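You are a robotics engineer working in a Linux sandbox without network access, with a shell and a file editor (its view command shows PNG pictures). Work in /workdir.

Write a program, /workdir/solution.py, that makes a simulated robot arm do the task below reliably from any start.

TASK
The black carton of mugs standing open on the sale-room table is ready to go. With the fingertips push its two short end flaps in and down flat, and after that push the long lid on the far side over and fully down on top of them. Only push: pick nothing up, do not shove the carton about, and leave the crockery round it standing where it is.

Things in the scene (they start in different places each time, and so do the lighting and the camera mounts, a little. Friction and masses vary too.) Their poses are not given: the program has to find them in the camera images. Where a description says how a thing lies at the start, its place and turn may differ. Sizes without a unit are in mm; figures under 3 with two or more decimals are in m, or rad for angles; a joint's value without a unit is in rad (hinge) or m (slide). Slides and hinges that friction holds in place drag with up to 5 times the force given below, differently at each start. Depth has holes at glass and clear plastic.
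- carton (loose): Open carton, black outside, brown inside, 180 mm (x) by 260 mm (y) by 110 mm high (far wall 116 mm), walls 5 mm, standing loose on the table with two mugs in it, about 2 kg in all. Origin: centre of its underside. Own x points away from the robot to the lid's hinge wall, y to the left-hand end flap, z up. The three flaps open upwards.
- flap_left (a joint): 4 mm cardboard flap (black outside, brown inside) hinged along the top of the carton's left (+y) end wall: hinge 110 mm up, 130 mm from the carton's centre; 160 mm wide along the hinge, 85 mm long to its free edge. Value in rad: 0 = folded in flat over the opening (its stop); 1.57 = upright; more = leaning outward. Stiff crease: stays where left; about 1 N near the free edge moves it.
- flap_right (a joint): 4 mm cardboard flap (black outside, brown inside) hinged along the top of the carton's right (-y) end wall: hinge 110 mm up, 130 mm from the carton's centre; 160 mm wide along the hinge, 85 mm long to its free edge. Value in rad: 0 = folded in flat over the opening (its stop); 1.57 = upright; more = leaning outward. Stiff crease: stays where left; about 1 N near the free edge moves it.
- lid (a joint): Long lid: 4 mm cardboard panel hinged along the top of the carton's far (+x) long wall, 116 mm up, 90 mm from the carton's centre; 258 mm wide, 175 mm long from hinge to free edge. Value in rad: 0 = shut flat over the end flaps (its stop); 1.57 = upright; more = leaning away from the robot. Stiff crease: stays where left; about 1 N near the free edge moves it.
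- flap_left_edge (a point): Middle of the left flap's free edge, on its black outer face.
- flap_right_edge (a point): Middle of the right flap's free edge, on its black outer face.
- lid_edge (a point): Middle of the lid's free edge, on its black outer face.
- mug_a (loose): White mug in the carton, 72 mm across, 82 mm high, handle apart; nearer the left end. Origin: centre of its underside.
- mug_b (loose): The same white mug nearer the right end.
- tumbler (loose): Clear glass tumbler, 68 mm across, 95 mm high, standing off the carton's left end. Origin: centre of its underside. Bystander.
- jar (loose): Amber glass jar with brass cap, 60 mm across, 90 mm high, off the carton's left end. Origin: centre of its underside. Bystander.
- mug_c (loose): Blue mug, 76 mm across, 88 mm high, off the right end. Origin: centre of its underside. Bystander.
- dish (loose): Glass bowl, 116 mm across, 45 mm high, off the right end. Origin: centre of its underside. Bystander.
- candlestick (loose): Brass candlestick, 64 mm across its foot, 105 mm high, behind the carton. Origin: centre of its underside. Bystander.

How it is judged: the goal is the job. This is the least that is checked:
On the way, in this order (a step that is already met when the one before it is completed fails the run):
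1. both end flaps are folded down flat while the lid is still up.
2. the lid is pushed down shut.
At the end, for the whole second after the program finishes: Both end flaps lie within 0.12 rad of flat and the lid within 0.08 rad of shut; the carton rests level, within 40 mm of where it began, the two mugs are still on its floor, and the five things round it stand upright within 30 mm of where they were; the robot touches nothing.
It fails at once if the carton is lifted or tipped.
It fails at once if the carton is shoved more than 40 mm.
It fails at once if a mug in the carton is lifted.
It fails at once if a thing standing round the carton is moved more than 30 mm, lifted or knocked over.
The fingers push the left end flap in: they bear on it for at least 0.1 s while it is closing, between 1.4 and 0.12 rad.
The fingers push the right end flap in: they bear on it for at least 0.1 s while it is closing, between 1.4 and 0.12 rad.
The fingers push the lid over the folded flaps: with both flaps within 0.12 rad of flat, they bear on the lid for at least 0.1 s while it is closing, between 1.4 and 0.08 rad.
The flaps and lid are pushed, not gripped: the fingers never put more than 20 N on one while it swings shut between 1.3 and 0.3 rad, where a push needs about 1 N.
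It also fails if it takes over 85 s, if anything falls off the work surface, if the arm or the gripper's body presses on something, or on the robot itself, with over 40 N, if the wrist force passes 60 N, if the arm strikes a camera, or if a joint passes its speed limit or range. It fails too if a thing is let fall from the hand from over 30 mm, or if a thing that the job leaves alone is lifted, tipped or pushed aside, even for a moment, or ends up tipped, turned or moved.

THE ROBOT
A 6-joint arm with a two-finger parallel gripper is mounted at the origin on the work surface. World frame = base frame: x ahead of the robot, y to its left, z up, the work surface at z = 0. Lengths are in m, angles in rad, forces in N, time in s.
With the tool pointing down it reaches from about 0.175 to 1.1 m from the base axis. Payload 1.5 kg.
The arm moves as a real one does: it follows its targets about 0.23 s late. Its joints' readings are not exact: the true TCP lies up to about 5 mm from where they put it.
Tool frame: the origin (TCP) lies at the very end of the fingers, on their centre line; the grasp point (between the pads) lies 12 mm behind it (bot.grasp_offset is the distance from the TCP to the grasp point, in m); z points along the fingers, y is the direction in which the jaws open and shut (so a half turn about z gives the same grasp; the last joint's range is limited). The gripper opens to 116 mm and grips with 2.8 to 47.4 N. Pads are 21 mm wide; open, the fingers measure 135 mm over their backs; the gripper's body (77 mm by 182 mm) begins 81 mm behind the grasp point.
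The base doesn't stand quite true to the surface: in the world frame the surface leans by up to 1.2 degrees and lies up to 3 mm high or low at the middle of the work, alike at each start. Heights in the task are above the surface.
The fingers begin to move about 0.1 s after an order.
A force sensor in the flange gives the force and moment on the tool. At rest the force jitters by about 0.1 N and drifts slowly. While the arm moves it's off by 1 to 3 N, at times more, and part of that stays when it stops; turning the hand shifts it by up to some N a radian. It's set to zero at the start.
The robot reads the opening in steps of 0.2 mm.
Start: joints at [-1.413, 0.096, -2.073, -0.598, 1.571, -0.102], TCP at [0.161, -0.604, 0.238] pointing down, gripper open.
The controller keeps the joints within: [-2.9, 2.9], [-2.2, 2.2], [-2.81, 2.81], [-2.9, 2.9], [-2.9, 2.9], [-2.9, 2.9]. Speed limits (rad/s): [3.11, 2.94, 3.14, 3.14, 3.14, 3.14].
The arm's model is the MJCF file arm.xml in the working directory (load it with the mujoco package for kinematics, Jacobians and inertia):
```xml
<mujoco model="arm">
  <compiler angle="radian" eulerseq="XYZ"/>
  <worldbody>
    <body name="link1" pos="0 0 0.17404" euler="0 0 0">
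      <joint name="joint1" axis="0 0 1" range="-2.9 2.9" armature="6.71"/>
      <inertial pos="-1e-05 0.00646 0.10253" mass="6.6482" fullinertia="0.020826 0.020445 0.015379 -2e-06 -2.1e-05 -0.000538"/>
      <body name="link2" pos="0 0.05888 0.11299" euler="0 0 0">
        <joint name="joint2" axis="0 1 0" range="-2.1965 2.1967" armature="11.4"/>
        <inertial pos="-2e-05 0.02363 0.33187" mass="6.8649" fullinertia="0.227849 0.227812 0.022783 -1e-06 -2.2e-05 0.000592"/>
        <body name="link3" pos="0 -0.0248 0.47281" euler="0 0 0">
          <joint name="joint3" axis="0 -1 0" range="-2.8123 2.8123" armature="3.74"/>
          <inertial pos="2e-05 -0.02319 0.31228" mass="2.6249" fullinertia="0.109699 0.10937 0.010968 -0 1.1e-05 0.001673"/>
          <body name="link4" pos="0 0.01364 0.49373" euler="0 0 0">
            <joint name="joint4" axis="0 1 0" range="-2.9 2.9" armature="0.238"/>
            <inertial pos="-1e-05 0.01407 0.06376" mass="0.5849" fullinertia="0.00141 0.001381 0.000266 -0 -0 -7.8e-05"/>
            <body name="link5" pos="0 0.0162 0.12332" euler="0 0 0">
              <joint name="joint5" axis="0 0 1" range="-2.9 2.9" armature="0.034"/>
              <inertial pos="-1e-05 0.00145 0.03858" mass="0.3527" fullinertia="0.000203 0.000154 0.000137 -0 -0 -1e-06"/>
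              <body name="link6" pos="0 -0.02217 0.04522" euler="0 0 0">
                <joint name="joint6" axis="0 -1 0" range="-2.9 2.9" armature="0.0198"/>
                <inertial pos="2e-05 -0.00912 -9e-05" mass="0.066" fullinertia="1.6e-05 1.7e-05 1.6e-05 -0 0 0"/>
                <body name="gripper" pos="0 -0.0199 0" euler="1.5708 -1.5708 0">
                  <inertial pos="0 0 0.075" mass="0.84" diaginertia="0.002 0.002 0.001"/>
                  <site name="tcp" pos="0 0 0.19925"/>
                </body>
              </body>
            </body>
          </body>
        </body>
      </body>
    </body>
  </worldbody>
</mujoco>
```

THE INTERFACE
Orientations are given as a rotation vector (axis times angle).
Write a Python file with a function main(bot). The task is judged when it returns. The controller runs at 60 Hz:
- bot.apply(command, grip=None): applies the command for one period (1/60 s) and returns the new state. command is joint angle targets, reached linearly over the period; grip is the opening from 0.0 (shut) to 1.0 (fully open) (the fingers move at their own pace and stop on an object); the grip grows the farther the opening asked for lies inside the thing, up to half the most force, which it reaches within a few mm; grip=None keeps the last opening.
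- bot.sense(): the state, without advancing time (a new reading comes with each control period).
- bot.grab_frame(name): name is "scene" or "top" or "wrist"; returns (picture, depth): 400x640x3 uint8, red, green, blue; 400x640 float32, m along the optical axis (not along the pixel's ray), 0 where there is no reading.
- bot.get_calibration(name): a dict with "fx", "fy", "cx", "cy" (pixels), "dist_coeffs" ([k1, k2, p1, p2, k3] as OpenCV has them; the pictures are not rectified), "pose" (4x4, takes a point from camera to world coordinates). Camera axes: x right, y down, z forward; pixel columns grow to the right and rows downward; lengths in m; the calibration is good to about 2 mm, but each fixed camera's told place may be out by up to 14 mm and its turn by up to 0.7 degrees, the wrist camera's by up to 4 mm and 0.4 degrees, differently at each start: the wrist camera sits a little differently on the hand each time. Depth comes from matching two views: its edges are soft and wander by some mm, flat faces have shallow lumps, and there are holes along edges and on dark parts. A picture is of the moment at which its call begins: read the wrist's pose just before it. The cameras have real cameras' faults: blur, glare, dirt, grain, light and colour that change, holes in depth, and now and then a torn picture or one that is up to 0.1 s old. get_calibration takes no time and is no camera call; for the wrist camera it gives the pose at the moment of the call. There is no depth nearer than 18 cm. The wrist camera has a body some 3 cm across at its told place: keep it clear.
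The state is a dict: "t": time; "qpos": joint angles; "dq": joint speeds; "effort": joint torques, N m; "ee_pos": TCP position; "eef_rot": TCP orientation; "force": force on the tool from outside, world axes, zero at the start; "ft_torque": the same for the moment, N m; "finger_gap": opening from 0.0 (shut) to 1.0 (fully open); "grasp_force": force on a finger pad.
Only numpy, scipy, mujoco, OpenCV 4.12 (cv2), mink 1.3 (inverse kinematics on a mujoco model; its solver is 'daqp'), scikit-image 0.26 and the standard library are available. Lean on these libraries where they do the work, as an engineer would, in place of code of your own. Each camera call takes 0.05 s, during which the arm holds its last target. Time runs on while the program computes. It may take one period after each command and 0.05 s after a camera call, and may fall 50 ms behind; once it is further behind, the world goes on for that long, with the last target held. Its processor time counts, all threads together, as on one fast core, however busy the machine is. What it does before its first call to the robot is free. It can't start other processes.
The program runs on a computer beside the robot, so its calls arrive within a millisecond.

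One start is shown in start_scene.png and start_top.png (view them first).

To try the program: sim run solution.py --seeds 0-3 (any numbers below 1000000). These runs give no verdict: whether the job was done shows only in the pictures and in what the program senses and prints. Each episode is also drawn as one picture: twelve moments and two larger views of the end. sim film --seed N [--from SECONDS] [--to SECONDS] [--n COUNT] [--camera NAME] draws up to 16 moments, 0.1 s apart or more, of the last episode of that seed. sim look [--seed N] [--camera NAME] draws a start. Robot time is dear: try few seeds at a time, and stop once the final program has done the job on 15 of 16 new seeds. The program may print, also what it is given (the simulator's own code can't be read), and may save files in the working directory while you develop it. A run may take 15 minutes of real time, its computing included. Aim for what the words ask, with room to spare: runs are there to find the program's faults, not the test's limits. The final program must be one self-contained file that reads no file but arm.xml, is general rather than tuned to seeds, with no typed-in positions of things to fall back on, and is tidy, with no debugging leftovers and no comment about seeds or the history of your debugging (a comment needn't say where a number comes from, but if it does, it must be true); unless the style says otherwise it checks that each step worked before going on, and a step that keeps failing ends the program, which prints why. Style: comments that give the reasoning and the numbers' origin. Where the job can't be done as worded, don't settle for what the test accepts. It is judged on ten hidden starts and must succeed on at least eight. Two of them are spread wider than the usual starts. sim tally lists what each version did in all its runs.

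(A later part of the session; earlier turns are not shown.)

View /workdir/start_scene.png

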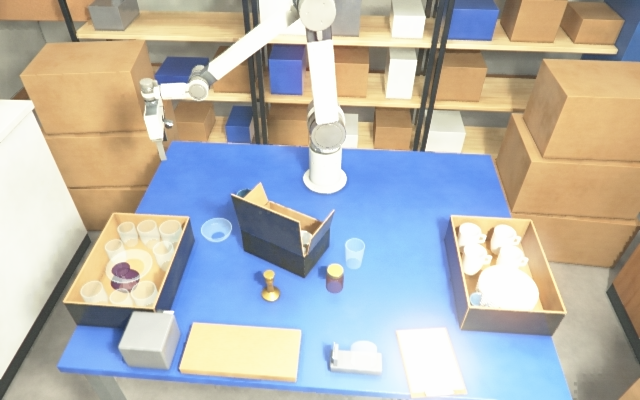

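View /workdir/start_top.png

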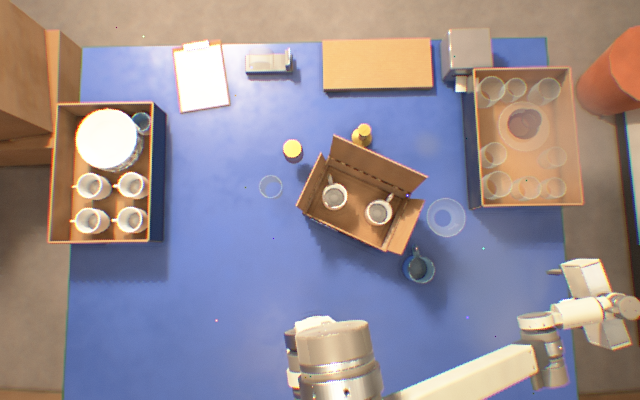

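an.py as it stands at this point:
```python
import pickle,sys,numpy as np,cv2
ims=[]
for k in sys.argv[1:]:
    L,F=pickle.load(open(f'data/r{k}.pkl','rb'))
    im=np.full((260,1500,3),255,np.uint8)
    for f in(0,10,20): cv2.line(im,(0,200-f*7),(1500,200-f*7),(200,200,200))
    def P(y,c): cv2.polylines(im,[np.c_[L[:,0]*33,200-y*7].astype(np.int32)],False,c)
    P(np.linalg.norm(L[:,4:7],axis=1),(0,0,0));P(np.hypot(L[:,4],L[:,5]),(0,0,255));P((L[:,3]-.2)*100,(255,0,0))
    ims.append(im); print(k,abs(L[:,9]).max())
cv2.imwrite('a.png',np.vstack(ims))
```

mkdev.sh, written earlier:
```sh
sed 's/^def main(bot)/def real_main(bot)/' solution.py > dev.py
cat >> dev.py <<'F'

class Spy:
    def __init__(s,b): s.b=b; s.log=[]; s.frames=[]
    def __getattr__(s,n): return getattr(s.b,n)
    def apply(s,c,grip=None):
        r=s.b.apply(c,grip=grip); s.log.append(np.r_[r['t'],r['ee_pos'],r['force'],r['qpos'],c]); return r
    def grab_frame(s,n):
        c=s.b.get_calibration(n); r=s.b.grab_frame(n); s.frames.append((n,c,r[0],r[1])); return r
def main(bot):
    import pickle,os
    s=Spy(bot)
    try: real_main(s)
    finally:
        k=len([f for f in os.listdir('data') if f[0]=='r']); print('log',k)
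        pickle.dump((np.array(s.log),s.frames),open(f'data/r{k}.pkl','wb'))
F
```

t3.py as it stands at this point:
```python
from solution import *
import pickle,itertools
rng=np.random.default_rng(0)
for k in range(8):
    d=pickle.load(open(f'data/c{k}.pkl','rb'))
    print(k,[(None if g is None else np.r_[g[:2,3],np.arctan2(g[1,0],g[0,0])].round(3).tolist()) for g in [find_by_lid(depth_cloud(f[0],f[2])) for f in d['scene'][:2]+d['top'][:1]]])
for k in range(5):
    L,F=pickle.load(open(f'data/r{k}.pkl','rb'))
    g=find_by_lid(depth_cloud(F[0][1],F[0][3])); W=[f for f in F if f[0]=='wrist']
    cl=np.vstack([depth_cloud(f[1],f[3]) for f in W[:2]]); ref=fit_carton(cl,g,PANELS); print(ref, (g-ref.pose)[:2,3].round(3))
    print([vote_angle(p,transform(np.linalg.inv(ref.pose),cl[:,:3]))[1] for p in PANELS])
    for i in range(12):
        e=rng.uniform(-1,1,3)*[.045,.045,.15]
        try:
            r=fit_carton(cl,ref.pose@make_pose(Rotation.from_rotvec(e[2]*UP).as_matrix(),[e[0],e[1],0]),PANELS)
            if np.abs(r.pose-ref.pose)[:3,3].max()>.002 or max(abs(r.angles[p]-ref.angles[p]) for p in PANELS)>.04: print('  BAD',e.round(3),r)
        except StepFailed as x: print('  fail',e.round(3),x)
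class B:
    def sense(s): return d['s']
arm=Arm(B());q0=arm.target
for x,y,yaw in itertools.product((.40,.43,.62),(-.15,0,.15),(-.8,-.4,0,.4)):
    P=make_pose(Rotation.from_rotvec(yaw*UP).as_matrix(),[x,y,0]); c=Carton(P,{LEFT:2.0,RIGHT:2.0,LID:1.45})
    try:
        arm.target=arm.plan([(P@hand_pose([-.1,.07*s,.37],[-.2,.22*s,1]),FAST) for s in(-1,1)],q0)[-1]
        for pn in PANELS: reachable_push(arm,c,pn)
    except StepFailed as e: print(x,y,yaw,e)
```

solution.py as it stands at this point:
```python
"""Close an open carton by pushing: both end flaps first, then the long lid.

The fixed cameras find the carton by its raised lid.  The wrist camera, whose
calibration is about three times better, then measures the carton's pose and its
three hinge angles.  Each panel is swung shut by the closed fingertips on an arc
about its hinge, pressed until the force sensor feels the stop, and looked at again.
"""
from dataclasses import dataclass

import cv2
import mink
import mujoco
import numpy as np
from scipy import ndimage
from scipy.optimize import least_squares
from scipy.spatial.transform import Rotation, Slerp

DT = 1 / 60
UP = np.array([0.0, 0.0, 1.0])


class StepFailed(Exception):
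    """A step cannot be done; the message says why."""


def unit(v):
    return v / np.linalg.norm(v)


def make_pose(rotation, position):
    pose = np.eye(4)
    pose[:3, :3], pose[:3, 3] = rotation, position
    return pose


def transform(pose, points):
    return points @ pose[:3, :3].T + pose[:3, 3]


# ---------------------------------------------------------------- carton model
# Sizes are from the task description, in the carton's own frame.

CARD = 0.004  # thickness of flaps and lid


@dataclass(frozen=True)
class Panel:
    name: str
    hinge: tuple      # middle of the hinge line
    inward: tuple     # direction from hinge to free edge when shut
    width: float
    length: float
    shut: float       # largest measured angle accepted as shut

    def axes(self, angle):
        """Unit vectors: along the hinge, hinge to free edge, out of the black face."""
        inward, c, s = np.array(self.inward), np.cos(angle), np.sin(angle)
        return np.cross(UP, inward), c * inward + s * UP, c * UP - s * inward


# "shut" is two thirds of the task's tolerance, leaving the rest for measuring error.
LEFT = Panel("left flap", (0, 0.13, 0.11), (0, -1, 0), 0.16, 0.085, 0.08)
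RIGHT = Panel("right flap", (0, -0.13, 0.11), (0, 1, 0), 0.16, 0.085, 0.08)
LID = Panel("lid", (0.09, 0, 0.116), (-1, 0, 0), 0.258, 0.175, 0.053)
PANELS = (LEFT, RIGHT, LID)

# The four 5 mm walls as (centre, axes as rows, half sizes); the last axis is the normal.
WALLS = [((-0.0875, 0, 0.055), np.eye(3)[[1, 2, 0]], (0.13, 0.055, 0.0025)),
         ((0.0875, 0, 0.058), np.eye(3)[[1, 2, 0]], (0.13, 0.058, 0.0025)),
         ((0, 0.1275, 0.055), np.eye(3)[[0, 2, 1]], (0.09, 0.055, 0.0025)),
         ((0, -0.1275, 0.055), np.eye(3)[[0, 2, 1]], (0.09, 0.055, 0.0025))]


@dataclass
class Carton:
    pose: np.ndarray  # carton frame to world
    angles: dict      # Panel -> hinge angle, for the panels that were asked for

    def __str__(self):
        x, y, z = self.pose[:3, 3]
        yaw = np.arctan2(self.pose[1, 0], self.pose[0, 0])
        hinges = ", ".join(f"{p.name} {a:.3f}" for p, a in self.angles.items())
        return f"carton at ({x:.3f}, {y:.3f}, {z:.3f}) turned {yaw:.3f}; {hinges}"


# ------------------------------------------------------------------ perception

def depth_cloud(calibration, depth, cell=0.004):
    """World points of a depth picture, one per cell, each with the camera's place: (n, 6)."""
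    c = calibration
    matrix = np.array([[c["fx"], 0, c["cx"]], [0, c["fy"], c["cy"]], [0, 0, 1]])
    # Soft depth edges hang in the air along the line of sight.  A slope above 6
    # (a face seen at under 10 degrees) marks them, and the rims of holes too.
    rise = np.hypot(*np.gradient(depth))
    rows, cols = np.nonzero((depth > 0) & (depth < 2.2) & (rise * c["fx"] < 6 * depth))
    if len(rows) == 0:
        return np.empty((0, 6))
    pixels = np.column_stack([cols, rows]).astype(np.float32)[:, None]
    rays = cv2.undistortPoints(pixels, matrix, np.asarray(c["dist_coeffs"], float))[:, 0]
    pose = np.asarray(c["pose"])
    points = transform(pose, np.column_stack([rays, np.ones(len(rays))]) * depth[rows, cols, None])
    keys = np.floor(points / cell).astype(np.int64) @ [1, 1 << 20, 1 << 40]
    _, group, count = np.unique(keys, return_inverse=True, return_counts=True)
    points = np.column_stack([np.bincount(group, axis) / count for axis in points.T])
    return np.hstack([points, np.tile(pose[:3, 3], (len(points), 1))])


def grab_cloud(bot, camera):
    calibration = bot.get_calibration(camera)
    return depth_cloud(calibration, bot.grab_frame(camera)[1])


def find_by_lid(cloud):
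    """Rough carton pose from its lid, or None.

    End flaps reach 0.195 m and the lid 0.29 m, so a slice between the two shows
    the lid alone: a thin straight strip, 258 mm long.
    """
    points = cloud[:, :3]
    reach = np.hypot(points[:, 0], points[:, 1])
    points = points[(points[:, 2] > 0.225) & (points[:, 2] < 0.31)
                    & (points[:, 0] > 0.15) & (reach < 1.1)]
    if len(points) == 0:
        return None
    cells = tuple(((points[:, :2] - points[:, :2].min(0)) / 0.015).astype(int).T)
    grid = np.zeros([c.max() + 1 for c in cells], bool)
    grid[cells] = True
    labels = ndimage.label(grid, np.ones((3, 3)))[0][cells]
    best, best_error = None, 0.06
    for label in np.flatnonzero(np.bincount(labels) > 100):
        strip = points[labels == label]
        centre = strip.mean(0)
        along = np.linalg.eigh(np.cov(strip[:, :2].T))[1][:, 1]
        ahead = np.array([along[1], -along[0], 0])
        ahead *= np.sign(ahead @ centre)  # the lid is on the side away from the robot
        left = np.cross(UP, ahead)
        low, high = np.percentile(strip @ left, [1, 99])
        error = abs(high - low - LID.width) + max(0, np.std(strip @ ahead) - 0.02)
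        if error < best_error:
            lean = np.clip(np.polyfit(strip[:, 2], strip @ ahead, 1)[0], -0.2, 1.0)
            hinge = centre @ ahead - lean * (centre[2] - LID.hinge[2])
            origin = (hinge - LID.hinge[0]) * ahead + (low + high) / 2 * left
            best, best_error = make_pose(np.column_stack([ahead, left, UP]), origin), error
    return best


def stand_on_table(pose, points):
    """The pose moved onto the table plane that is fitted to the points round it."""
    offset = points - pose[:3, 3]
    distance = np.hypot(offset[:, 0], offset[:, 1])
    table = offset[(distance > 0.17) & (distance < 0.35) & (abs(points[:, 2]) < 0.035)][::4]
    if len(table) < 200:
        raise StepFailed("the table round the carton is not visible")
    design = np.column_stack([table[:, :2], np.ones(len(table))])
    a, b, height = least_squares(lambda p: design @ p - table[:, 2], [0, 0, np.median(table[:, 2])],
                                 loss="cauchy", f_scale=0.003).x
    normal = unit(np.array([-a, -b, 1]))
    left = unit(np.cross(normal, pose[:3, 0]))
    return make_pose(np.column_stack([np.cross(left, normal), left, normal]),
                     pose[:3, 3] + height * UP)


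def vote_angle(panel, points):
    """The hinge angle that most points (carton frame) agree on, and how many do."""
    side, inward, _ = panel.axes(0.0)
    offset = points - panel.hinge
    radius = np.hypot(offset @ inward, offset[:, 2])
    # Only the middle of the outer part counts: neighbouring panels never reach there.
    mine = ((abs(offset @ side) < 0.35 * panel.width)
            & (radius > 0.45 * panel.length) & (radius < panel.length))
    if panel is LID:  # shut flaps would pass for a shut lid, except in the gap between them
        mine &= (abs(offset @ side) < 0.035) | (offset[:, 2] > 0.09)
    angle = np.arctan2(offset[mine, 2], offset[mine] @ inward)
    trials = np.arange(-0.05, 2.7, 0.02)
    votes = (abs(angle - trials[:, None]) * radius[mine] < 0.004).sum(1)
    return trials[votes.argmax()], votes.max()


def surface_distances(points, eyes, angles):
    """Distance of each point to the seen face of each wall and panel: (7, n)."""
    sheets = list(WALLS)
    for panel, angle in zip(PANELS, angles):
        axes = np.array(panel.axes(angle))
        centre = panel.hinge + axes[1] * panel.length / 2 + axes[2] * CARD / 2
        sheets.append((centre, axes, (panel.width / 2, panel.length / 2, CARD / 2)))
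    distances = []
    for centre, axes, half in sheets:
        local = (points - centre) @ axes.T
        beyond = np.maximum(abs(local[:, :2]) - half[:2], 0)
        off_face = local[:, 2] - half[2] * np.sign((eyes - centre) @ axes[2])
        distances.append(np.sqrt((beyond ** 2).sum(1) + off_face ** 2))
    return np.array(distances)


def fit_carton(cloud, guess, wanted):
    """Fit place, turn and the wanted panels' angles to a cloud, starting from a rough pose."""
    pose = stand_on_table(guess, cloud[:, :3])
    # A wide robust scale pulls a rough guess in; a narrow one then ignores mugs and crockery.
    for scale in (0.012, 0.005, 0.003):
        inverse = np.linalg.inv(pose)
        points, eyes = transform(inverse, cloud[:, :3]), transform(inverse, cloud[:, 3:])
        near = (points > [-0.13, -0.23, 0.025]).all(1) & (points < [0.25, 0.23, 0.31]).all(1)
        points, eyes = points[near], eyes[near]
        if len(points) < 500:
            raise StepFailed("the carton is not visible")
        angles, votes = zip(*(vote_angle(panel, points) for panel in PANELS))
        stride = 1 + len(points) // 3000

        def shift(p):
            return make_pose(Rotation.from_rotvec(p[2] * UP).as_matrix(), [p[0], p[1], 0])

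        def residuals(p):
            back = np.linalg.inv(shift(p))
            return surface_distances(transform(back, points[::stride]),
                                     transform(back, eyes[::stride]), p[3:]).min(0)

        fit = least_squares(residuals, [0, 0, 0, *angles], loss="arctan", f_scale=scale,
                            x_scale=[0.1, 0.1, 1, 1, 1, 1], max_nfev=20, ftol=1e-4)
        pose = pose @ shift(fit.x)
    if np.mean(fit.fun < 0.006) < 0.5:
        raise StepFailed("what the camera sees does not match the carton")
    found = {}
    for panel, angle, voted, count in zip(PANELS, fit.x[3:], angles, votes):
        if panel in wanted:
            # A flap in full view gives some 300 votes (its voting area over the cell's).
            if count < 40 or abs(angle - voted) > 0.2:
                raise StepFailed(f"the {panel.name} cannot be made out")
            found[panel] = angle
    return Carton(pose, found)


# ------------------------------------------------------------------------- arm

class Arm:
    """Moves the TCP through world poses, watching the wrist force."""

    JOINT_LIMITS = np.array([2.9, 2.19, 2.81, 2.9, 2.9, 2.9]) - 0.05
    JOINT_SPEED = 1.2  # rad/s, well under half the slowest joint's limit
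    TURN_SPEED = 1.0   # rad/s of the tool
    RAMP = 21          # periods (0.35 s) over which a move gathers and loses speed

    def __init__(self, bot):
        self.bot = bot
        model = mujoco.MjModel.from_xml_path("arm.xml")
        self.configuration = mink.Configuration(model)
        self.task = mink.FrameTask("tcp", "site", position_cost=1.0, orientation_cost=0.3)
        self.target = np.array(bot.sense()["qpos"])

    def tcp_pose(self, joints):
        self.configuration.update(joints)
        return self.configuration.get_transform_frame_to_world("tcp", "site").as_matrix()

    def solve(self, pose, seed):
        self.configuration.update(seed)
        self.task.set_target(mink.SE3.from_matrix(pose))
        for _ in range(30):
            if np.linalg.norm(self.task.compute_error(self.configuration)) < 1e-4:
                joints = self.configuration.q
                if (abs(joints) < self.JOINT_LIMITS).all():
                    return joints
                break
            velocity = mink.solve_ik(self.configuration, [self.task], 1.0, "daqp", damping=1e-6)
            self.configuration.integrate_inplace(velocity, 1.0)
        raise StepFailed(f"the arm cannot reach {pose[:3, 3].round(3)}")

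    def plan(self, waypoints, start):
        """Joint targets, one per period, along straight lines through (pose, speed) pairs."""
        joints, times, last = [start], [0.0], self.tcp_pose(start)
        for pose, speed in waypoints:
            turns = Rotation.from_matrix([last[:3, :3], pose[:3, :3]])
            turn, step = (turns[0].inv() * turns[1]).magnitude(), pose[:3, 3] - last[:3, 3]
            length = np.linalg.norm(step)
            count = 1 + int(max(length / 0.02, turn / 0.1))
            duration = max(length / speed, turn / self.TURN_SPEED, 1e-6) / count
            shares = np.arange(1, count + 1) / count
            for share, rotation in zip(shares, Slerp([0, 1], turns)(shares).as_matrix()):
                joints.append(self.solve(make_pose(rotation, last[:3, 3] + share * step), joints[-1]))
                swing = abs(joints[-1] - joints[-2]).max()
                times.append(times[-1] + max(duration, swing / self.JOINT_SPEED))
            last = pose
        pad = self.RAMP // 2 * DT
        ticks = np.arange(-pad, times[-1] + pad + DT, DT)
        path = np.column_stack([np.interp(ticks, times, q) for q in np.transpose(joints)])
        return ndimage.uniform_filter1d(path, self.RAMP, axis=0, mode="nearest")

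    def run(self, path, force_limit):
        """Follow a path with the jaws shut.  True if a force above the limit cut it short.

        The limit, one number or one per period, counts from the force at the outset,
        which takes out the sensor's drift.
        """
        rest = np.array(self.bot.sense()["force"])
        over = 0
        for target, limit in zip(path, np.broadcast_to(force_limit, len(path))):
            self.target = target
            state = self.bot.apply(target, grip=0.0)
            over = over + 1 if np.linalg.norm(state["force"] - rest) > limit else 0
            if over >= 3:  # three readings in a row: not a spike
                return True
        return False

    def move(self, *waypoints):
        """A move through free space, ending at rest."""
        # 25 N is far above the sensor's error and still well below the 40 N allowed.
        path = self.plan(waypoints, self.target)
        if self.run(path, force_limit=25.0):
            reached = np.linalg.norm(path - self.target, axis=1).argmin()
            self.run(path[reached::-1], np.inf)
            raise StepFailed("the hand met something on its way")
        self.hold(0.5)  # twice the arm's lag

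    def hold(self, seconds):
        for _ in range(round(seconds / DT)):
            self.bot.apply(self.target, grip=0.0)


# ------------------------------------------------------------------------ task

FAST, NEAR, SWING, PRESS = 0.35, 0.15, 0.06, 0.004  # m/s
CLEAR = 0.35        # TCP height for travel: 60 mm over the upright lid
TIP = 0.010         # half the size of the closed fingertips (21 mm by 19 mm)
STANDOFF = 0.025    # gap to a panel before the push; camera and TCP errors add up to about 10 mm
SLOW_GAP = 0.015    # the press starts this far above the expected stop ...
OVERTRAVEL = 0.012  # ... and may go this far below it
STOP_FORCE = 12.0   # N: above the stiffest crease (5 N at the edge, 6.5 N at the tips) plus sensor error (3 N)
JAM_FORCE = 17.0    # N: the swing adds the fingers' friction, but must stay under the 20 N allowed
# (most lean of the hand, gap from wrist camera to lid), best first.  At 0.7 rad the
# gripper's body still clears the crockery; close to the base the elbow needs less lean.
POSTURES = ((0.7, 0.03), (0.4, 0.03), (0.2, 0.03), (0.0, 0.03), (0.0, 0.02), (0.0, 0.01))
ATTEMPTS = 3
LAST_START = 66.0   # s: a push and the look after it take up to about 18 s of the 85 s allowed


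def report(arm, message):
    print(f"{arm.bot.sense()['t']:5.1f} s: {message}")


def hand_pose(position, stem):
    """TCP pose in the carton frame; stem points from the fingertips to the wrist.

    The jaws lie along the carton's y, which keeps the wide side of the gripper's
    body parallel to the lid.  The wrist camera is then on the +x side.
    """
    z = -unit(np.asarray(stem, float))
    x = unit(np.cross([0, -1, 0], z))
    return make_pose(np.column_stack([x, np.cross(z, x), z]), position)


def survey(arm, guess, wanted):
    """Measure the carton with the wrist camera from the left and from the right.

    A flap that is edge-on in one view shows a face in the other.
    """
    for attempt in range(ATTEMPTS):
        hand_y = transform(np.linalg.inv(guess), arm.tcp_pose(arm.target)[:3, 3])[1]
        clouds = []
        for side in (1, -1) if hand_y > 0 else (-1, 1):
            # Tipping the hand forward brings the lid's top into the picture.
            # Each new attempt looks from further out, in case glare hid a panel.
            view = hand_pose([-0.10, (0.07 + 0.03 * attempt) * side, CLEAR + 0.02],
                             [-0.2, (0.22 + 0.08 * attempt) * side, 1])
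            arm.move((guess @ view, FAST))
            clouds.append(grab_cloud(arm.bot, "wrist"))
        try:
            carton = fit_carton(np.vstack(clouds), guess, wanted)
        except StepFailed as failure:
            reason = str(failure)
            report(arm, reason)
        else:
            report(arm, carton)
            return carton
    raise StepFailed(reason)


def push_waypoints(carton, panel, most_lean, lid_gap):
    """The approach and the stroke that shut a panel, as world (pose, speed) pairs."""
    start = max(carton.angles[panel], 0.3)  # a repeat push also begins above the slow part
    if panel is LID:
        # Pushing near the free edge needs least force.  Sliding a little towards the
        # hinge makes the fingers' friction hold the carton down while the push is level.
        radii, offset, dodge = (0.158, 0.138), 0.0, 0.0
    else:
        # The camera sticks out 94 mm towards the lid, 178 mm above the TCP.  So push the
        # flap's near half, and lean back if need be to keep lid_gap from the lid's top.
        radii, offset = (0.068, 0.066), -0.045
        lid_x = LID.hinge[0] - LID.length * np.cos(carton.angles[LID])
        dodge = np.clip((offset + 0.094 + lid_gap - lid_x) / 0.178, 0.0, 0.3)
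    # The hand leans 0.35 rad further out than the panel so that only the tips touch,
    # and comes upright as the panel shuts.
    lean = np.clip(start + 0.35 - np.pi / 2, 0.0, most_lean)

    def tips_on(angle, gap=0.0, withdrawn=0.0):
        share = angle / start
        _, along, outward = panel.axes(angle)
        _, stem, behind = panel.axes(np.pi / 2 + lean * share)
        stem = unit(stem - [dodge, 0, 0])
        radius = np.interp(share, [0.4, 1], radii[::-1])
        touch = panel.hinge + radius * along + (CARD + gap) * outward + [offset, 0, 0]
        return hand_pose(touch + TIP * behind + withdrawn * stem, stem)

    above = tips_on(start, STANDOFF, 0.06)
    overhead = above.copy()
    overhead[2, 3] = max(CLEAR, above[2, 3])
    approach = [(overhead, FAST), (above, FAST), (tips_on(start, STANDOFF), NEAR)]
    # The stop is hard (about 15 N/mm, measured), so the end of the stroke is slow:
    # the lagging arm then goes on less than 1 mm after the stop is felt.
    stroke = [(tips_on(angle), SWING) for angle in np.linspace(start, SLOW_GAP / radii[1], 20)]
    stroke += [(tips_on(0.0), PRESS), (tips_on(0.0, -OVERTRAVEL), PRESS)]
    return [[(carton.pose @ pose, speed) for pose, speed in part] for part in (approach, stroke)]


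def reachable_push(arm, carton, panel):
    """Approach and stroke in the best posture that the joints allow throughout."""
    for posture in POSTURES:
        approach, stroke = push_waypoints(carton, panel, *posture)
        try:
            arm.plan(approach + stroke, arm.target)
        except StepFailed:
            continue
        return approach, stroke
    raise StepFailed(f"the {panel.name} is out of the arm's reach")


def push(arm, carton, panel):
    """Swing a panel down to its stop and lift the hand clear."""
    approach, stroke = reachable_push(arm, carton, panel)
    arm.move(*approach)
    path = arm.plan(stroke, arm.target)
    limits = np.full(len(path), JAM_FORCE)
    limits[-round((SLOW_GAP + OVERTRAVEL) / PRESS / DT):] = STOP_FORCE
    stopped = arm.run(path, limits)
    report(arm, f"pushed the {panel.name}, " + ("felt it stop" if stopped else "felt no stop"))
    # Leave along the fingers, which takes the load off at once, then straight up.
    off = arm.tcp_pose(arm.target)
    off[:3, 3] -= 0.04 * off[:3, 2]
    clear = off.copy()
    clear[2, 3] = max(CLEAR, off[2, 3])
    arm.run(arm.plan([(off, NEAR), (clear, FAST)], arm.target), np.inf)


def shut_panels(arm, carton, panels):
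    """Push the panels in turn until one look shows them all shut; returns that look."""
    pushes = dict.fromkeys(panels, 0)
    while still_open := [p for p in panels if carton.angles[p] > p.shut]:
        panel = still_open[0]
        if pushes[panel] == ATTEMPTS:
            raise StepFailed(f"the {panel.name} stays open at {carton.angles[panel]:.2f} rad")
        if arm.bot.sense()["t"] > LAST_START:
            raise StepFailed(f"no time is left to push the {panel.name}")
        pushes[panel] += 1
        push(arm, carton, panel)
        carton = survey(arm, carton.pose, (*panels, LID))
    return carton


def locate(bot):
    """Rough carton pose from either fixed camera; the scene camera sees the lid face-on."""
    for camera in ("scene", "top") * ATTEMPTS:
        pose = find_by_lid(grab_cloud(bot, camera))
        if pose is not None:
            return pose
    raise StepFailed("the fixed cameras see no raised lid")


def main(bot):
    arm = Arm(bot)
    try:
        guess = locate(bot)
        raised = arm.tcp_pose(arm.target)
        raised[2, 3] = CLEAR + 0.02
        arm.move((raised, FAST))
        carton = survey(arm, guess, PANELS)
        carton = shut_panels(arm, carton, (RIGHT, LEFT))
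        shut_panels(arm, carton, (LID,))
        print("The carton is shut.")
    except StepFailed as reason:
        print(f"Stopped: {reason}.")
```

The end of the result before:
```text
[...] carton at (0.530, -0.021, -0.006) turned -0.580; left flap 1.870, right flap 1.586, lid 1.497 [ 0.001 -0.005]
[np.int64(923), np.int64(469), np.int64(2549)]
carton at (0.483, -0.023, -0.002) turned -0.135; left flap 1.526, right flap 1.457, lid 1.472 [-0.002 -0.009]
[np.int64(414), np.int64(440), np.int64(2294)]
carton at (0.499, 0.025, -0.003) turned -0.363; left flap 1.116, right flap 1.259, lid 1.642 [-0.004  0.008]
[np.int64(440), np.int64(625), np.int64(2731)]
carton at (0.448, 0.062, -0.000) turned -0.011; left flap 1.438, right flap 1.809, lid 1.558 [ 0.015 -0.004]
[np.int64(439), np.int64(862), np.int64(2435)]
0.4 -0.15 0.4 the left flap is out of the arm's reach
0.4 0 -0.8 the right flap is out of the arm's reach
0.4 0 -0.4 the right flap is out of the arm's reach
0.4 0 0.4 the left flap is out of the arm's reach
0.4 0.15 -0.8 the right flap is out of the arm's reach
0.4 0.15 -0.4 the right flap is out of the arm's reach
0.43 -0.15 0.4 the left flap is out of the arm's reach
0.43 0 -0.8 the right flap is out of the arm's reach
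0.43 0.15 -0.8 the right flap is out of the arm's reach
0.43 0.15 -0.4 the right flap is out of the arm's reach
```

```bash
cd /workdir; python - <<'E'
s=open('solution.py').read()
def rep(a,b):
    global s
    assert s.count(a)==1,a
    s=s.replace(a,b)
rep("A flap in full view gives some 300 votes (its voting area over the cell's).","A flap in full view gives over 300 votes (its voting area over a cell's).")
rep('''close to the base the elbow needs less lean.
POSTURES = ((0.7, 0.03), (0.4, 0.03), (0.2, 0.03), (0.0, 0.03), (0.0, 0.02), (0.0, 0.01))''','''close to the base the elbow needs less lean,
# or even a lean inward, where the side of the fingertip meets the flap's edge.
POSTURES = [(lean, gap) for gap in (0.03, 0.02, 0.012) for lean in (0.7, 0.4, 0.2, 0.0, -0.3)]''')
rep("np.clip(start + 0.35 - np.pi / 2, 0.0, most_lean)","min(max(start + 0.35 - np.pi / 2, 0.0), most_lean)")
open('solution.py','w').write(s)
s=open('t3.py').read().replace('for k in range(5)','for k in ()').replace('    print(k,[(None','    (k,[(None');open('t3.py','w').write(s)
E
python t3.py
```

```text
0.4 -0.15 0.4 the left flap is out of the arm's reach
0.4 0 -0.8 the right flap is out of the arm's reach
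0.4 0 -0.4 the right flap is out of the arm's reach
0.4 0 0.4 the left flap is out of the arm's reach
0.4 0.15 -0.8 the right flap is out of the arm's reach
0.4 0.15 -0.4 the right flap is out of the arm's reach
0.43 0 -0.8 the right flap is out of the arm's reach
```

```bash
cd /workdir; python - <<'E'
s=open('solution.py').read()
def rep(a,b):
    global s
    assert s.count(a)==1,a
    s=s.replace(a,b)
rep('''    above = tips_on(start, STANDOFF, 0.06)
''','''    # A hand that leans less than the panel must also get past the overhanging edge.
    overhang = (panel.length - radii[0]) * np.tan(np.clip(start - np.pi / 2 - lean, 0.0, 1.0))
    above, ready = (tips_on(start, STANDOFF + overhang, back) for back in (0.06, 0.0))
''')
rep("(tips_on(start, STANDOFF), NEAR)","(ready, NEAR)")
open('solution.py','w').write(s)
E
python t3.py | wc -l; sim run solution.py --seeds 100-107
```

```text
7
seed 100: ran (45.64 s, 0.76 s of it while the program computed)
  peaks (forces smoothed over 0.04 s; joint_speed as a share of its limit): {'wrist_N': 26.4, 'joint_speed': 0.4}
  printed:
      5.8 s: carton at (0.421, 0.119, -0.003) turned 0.016; left flap 1.323, right flap 1.632, lid 1.408
     14.6 s: pushed the right flap, felt it stop
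     18.6 s: carton at (0.421, 0.119, -0.003) turned 0.016; left flap 1.312, right flap 0.009, lid 1.406
     26.2 s: pushed the left flap, felt it stop
     30.3 s: carton at (0.421, 0.118, -0.003) turned 0.016; left flap 0.011, right flap 0.009, lid 1.406
     40.0 s: pushed the lid, felt it stop
     44.3 s: carton at (0.420, 0.120, -0.003) turned 0.014; lid 0.001
    The carton is shut.
seed 101: ran (46.88 s, 0.66 s of it while the program computed)
  peaks (forces smoothed over 0.04 s; joint_speed as a share of its limit): {'wrist_N': 24.24, 'joint_speed': 0.4}
  printed:
      5.2 s: carton at (0.477, -0.091, 0.001) turned -0.462; left flap 1.865, right flap 1.727, lid 1.530
     14.2 s: pushed the right flap, felt it stop
     18.3 s: carton at (0.477, -0.091, 0.000) turned -0.462; left flap 1.861, right flap 0.008, lid 1.530
     27.0 s: pushed the left flap, felt it stop
     31.0 s: carton at (0.477, -0.090, 0.000) turned -0.461; left flap 0.007, right flap 0.007, lid 1.530
     41.4 s: pushed the lid, felt it stop
     45.6 s: carton at (0.476, -0.089, 0.000) turned -0.459; lid 0.001
    The carton is shut.
seed 102: ran (39.83 s, 0.68 s of it while the program computed)
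  peaks (forces smoothed over 0.04 s; joint_speed as a share of its limit): {'wrist_N': 25.54, 'joint_speed': 0.4}
  printed:
      5.4 s: carton at (0.426, -0.066, -0.009) turned -0.229; left flap 1.944, right flap 1.315, lid 1.430
     11.6 s: pushed the right flap, felt it stop
     15.8 s: carton at (0.428, -0.061, -0.009) turned -0.228; left flap 1.854, right flap 0.029, lid 1.430
     22.2 s: pushed the left flap, felt it stop
     26.3 s: carton at (0.427, -0.064, -0.009) turned -0.228; left flap 0.023, right flap 0.026, lid 1.430
     34.2 s: pushed the lid, felt it stop
     38.5 s: carton at (0.424, -0.063, -0.009) turned -0.229; lid 0.009
    The carton is shut.
seed 103: ran (42.08 s, 0.72 s of it while the program computed)
  peaks (forces smoothed over 0.04 s; joint_speed as a share of its limit): {'wrist_N': 21.42, 'joint_speed': 0.36}
  printed:
      5.5 s: carton at (0.529, -0.115, -0.003) turned 0.401; left flap 1.316, right flap 1.497, lid 1.623
     12.8 s: pushed the right flap, felt it stop
     16.7 s: carton at (0.528, -0.114, -0.003) turned 0.402; left flap 1.296, right flap 0.017, lid 1.624
     23.6 s: pushed the left flap, felt it stop
     27.5 s: carton at (0.529, -0.116, -0.003) turned 0.401; left flap 0.020, right flap 0.016, lid 1.624
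     36.9 s: pushed the lid, felt it stop
     40.8 s: carton at (0.526, -0.115, -0.003) turned 0.400; lid 0.006
    The carton is shut.
seed 104: ran (45.66 s, 0.66 s of it while the program computed)
  peaks (forces smoothed over 0.04 s; joint_speed as a share of its limit): {'wrist_N': 23.69, 'joint_speed': 0.41}
  printed:
      5.6 s: carton at (0.469, 0.023, -0.001) turned -0.441; left flap 1.406, right flap 1.343, lid 1.644
     13.8 s: pushed the right flap, felt it stop
     17.8 s: carton at (0.469, 0.023, -0.001) turned -0.442; left flap 1.393, right flap 0.004, lid 1.645
     25.7 s: pushed the left flap, felt it stop
     29.6 s: carton at (0.469, 0.023, -0.001) turned -0.441; left flap 0.004, right flap 0.003, lid 1.646
     40.2 s: pushed the lid, felt it stop
     44.4 s: carton at (0.467, 0.023, -0.001) turned -0.440; lid 0.006
    The carton is shut.
seed 105: ran (44.46 s, 0.69 s of it while the program computed)
  peaks (forces smoothed over 0.04 s; joint_speed as a share of its limit): {'wrist_N': 21.35, 'joint_speed': 0.39}
  printed:
      5.5 s: carton at (0.528, 0.021, -0.002) turned -0.065; left flap 1.615, right flap 1.528, lid 1.625
     13.4 s: pushed the right flap, felt it stop
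     17.3 s: carton at (0.528, 0.022, -0.002) turned -0.065; left flap 1.591, right flap 0.010, lid 1.627
     25.1 s: pushed the left flap, felt it stop
     29.1 s: carton at (0.528, 0.020, -0.002) turned -0.065; left flap 0.011, right flap 0.010, lid 1.628
     39.1 s: pushed the lid, felt it stop
     43.2 s: carton at (0.525, 0.021, -0.002) turned -0.062; lid 0.008
    The carton is shut.
seed 106: ran (46.75 s, 0.7 s of it while the program computed)
  peaks (forces smoothed over 0.04 s; joint_speed as a share of its limit): {'wrist_N': 25.8, 'joint_speed': 0.4}
  printed:
      5.5 s: carton at (0.477, 0.009, 0.000) turned -0.056; left flap 1.257, right flap 1.360, lid 1.745
     13.9 s: pushed the right flap, felt it stop
     17.9 s: carton at (0.476, 0.009, 0.000) turned -0.057; left flap 1.251, right flap 0.010, lid 1.746
     26.1 s: pushed the left flap, felt it stop
     30.1 s: carton at (0.476, 0.011, 0.000) turned -0.056; left flap 0.010, right flap 0.008, lid 1.746
     41.3 s: pushed the lid, felt it stop
     45.5 s: carton at (0.475, 0.010, 0.000) turned -0.059; lid 0.001
    The carton is shut.
seed 107: ran (42.34 s, 0.76 s of it while the program computed)
  peaks (forces smoothed over 0.04 s; joint_speed as a share of its limit): {'wrist_N': 22.53, 'joint_speed': 0.39}
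  printed:
      5.4 s: carton at (0.504, -0.059, -0.003) turned -0.293; left flap 1.208, right flap 1.137, lid 1.519
     12.5 s: pushed the right flap, felt it stop
     16.4 s: carton at (0.504, -0.059, -0.003) turned -0.295; left flap 1.191, right flap 0.013, lid 1.521
     23.5 s: pushed the left flap, felt it stop
     27.5 s: carton at (0.503, -0.059, -0.003) turned -0.294; left flap 0.012, right flap 0.013, lid 1.521
     36.9 s: pushed the lid, felt it stop
     41.0 s: carton at (0.502, -0.060, -0.003) turned -0.296; lid 0.003
    The carton is shut.
seed 100 drawn, picture: /workdir/pics/film_21_100.png
seed 101 drawn, picture: /workdir/pics/film_21_101.png
seed 102 drawn, picture: /workdir/pics/film_21_102.png
seed 103 drawn, picture: /workdir/pics/film_21_103.png
seed 104 drawn, picture: /workdir/pics/film_21_104.png
seed 105 drawn, picture: /workdir/pics/film_21_105.png
seed 106 drawn, picture: /workdir/pics/film_21_106.png
seed 107 drawn, picture: /workdir/pics/film_21_107.png
8 run
```

```bash
cd /workdir; cat > t4.py <<'E'
from solution import *
import pickle,collections
d=pickle.load(open('data/c0.pkl','rb'));rng=np.random.default_rng(1)
class B:
    def sense(s): return d['s']
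arm=Arm(B());q0=arm.target;C=collections.Counter()
for i in range(300):
    x,y,yaw=rng.uniform([.40,-.15,-.65],[.56,.15,.65])
    P=make_pose(Rotation.from_rotvec(yaw*UP).as_matrix(),[x,y,0]); c=Carton(P,{LEFT:rng.uniform(1.1,2.05),RIGHT:rng.uniform(1.1,2.05),LID:rng.uniform(1.37,1.8)})
    arm.target=arm.plan([(P@hand_pose([-.1,.07*s,.37],[-.2,.22*s,1]),FAST) for s in(-1,1)],q0)[-1]
    worst=0
    for pn in PANELS:
        for j,po in enumerate(POSTURES):
            a,s=push_waypoints(c,pn,*po)
            try: arm.plan(a+s,arm.target);break
            except StepFailed as e: err=e
        else: j=99;print(np.round([x,y,yaw],2),pn.name,np.round(list(c.angles.values()),2),err)
        worst=max(worst,j)
    C[worst]+=1
print(sorted(C.items()))
E
python t4.py; python - <<'E'
import cv2,numpy as np
cv2.imwrite('/workdir/a.png',np.vstack([np.hstack([cv2.imread(f'/workdir/pics/film_21_{s}.png')[675:,600:] for s in r]) for r in((100,101,102),(103,104,105),(106,107,107))]))
E
```

View /workdir/pics/film_21_102.png

```text
[ 0.41 -0.09  0.23] left flap [1.64 1.25 1.78] the arm cannot reach [ 0.345 -0.032  0.102]
[ 0.41 -0.09  0.64] left flap [1.79 1.92 1.39] the arm cannot reach [ 0.334 -0.054  0.114]
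[0.42 0.01 0.46] left flap [1.51 1.1  1.46] the arm cannot reach [0.343 0.053 0.102]
[ 0.4  -0.05  0.56] left flap [1.85 1.47 1.74] the arm cannot reach [ 0.322 -0.009  0.135]
[0.4  0.   0.29] left flap [1.82 1.77 1.75] the arm cannot reach [0.336 0.061 0.114]
[ 0.41  0.08 -0.34] right flap [1.42 1.65 1.8 ] the arm cannot reach [0.339 0.026 0.114]
[ 0.4   0.04 -0.35] right flap [2.01 1.29 1.51] the arm cannot reach [ 0.333 -0.015  0.129]
[ 0.4   0.04 -0.23] right flap [1.32 1.29 1.57] the arm cannot reach [ 0.342 -0.02   0.114]
[(0, 261), (1, 4), (3, 9), (4, 6), (5, 6), (10, 4), (13, 1), (14, 1), (99, 8)]
```

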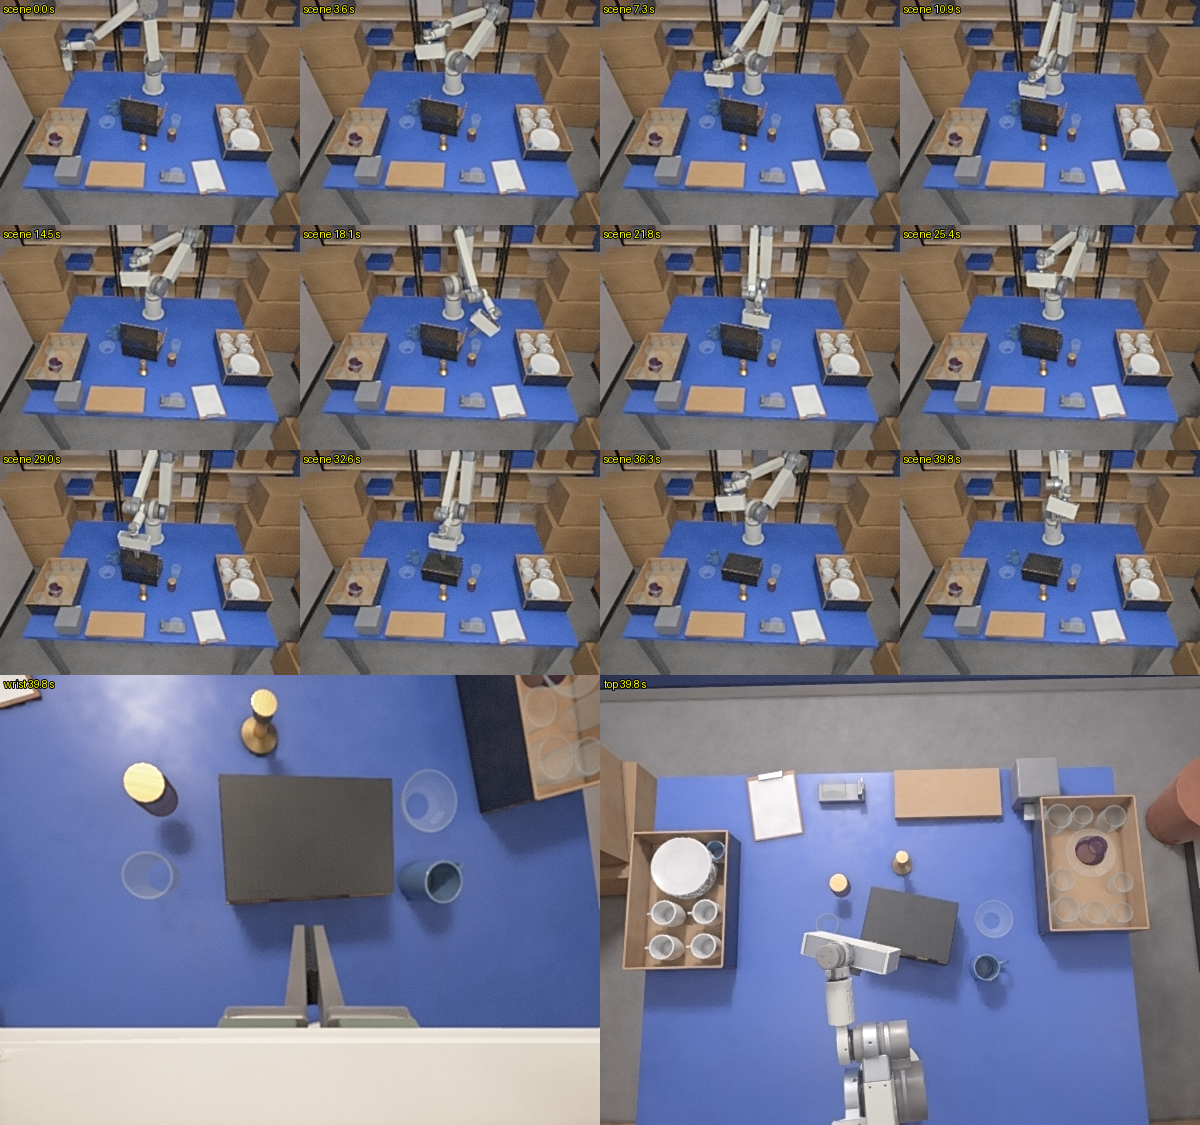

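```bash
cd /workdir; python - <<'E'
s=open('solution.py').read()
def rep(a,b):
    global s
    assert s.count(a)==1,a
    s=s.replace(a,b)
rep("np.pi / 2 + lean * share)","np.pi / 2 + min(lean * share, lean))")
rep("and comes upright as the panel shuts.","and comes upright as the panel shuts.  An inward lean, taken for reach, is kept throughout.")
rep("SLOW_GAP = 0.015    # the press starts this far above the expected stop ...","SLOW_GAP = 0.018    # the press starts this far above the expected stop ...")
rep("LAST_START = 66.0   # s: a push and the look after it take up to about 18 s","LAST_START = 65.0   # s: a push and the look after it take up to about 19 s")
open('solution.py','w').write(s)
E
python t4.py
# exercise the fallback posture and a repeat push, which ordinary starts do not reach
sh mkdev.sh; sed -i 's/^POSTURES = .*/POSTURES = [(-0.3, 0.012)]/' dev.py
cat >> dev.py <<'E'
_pw=push_waypoints; _seen=set(); _push=push
def push(arm,carton,panel):
    global push_waypoints, POSTURES
    if panel is LID: POSTURES=[(0.7,0.03)]
    if panel is not RIGHT and panel not in _seen:
        _seen.add(panel)
        def push_waypoints(*a):
            ap,st=_pw(*a); return ap,st[:17]
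    else: push_waypoints=_pw
    _push(arm,carton,panel)
E
sim run dev.py --seeds 102; python an.py 5
```

View /workdir/a.png

```text
[(0, 261), (1, 4), (3, 9), (4, 17), (5, 5), (9, 3), (14, 1)]
seed 102: ran (57.78 s, 1.11 s of it while the program computed)
  peaks (forces smoothed over 0.04 s; joint_speed as a share of its limit): {'wrist_N': 26.8, 'joint_speed': 0.4}
  printed:
      5.5 s: carton at (0.426, -0.066, -0.009) turned -0.229; left flap 1.944, right flap 1.315, lid 1.430
     12.7 s: pushed the right flap, felt it stop
     17.1 s: carton at (0.428, -0.061, -0.009) turned -0.227; left flap 1.857, right flap 0.029, lid 1.429
     21.7 s: pushed the left flap, felt no stop
     26.0 s: carton at (0.427, -0.062, -0.009) turned -0.229; left flap 0.463, right flap 0.028, lid 1.430
     32.1 s: pushed the left flap, felt it stop
     36.5 s: carton at (0.427, -0.064, -0.009) turned -0.228; left flap 0.024, right flap 0.027, lid 1.429
     42.0 s: pushed the lid, felt no stop
     46.1 s: carton at (0.429, -0.064, -0.009) turned -0.228; lid 0.305
     52.1 s: pushed the lid, felt it stop
     56.5 s: carton at (0.425, -0.063, -0.008) turned -0.228; lid 0.009
    The carton is shut.
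    log 5
seed 102 drawn, picture: /workdir/pics/film_22_102.png
1 run
5 2.6930263687647242
```

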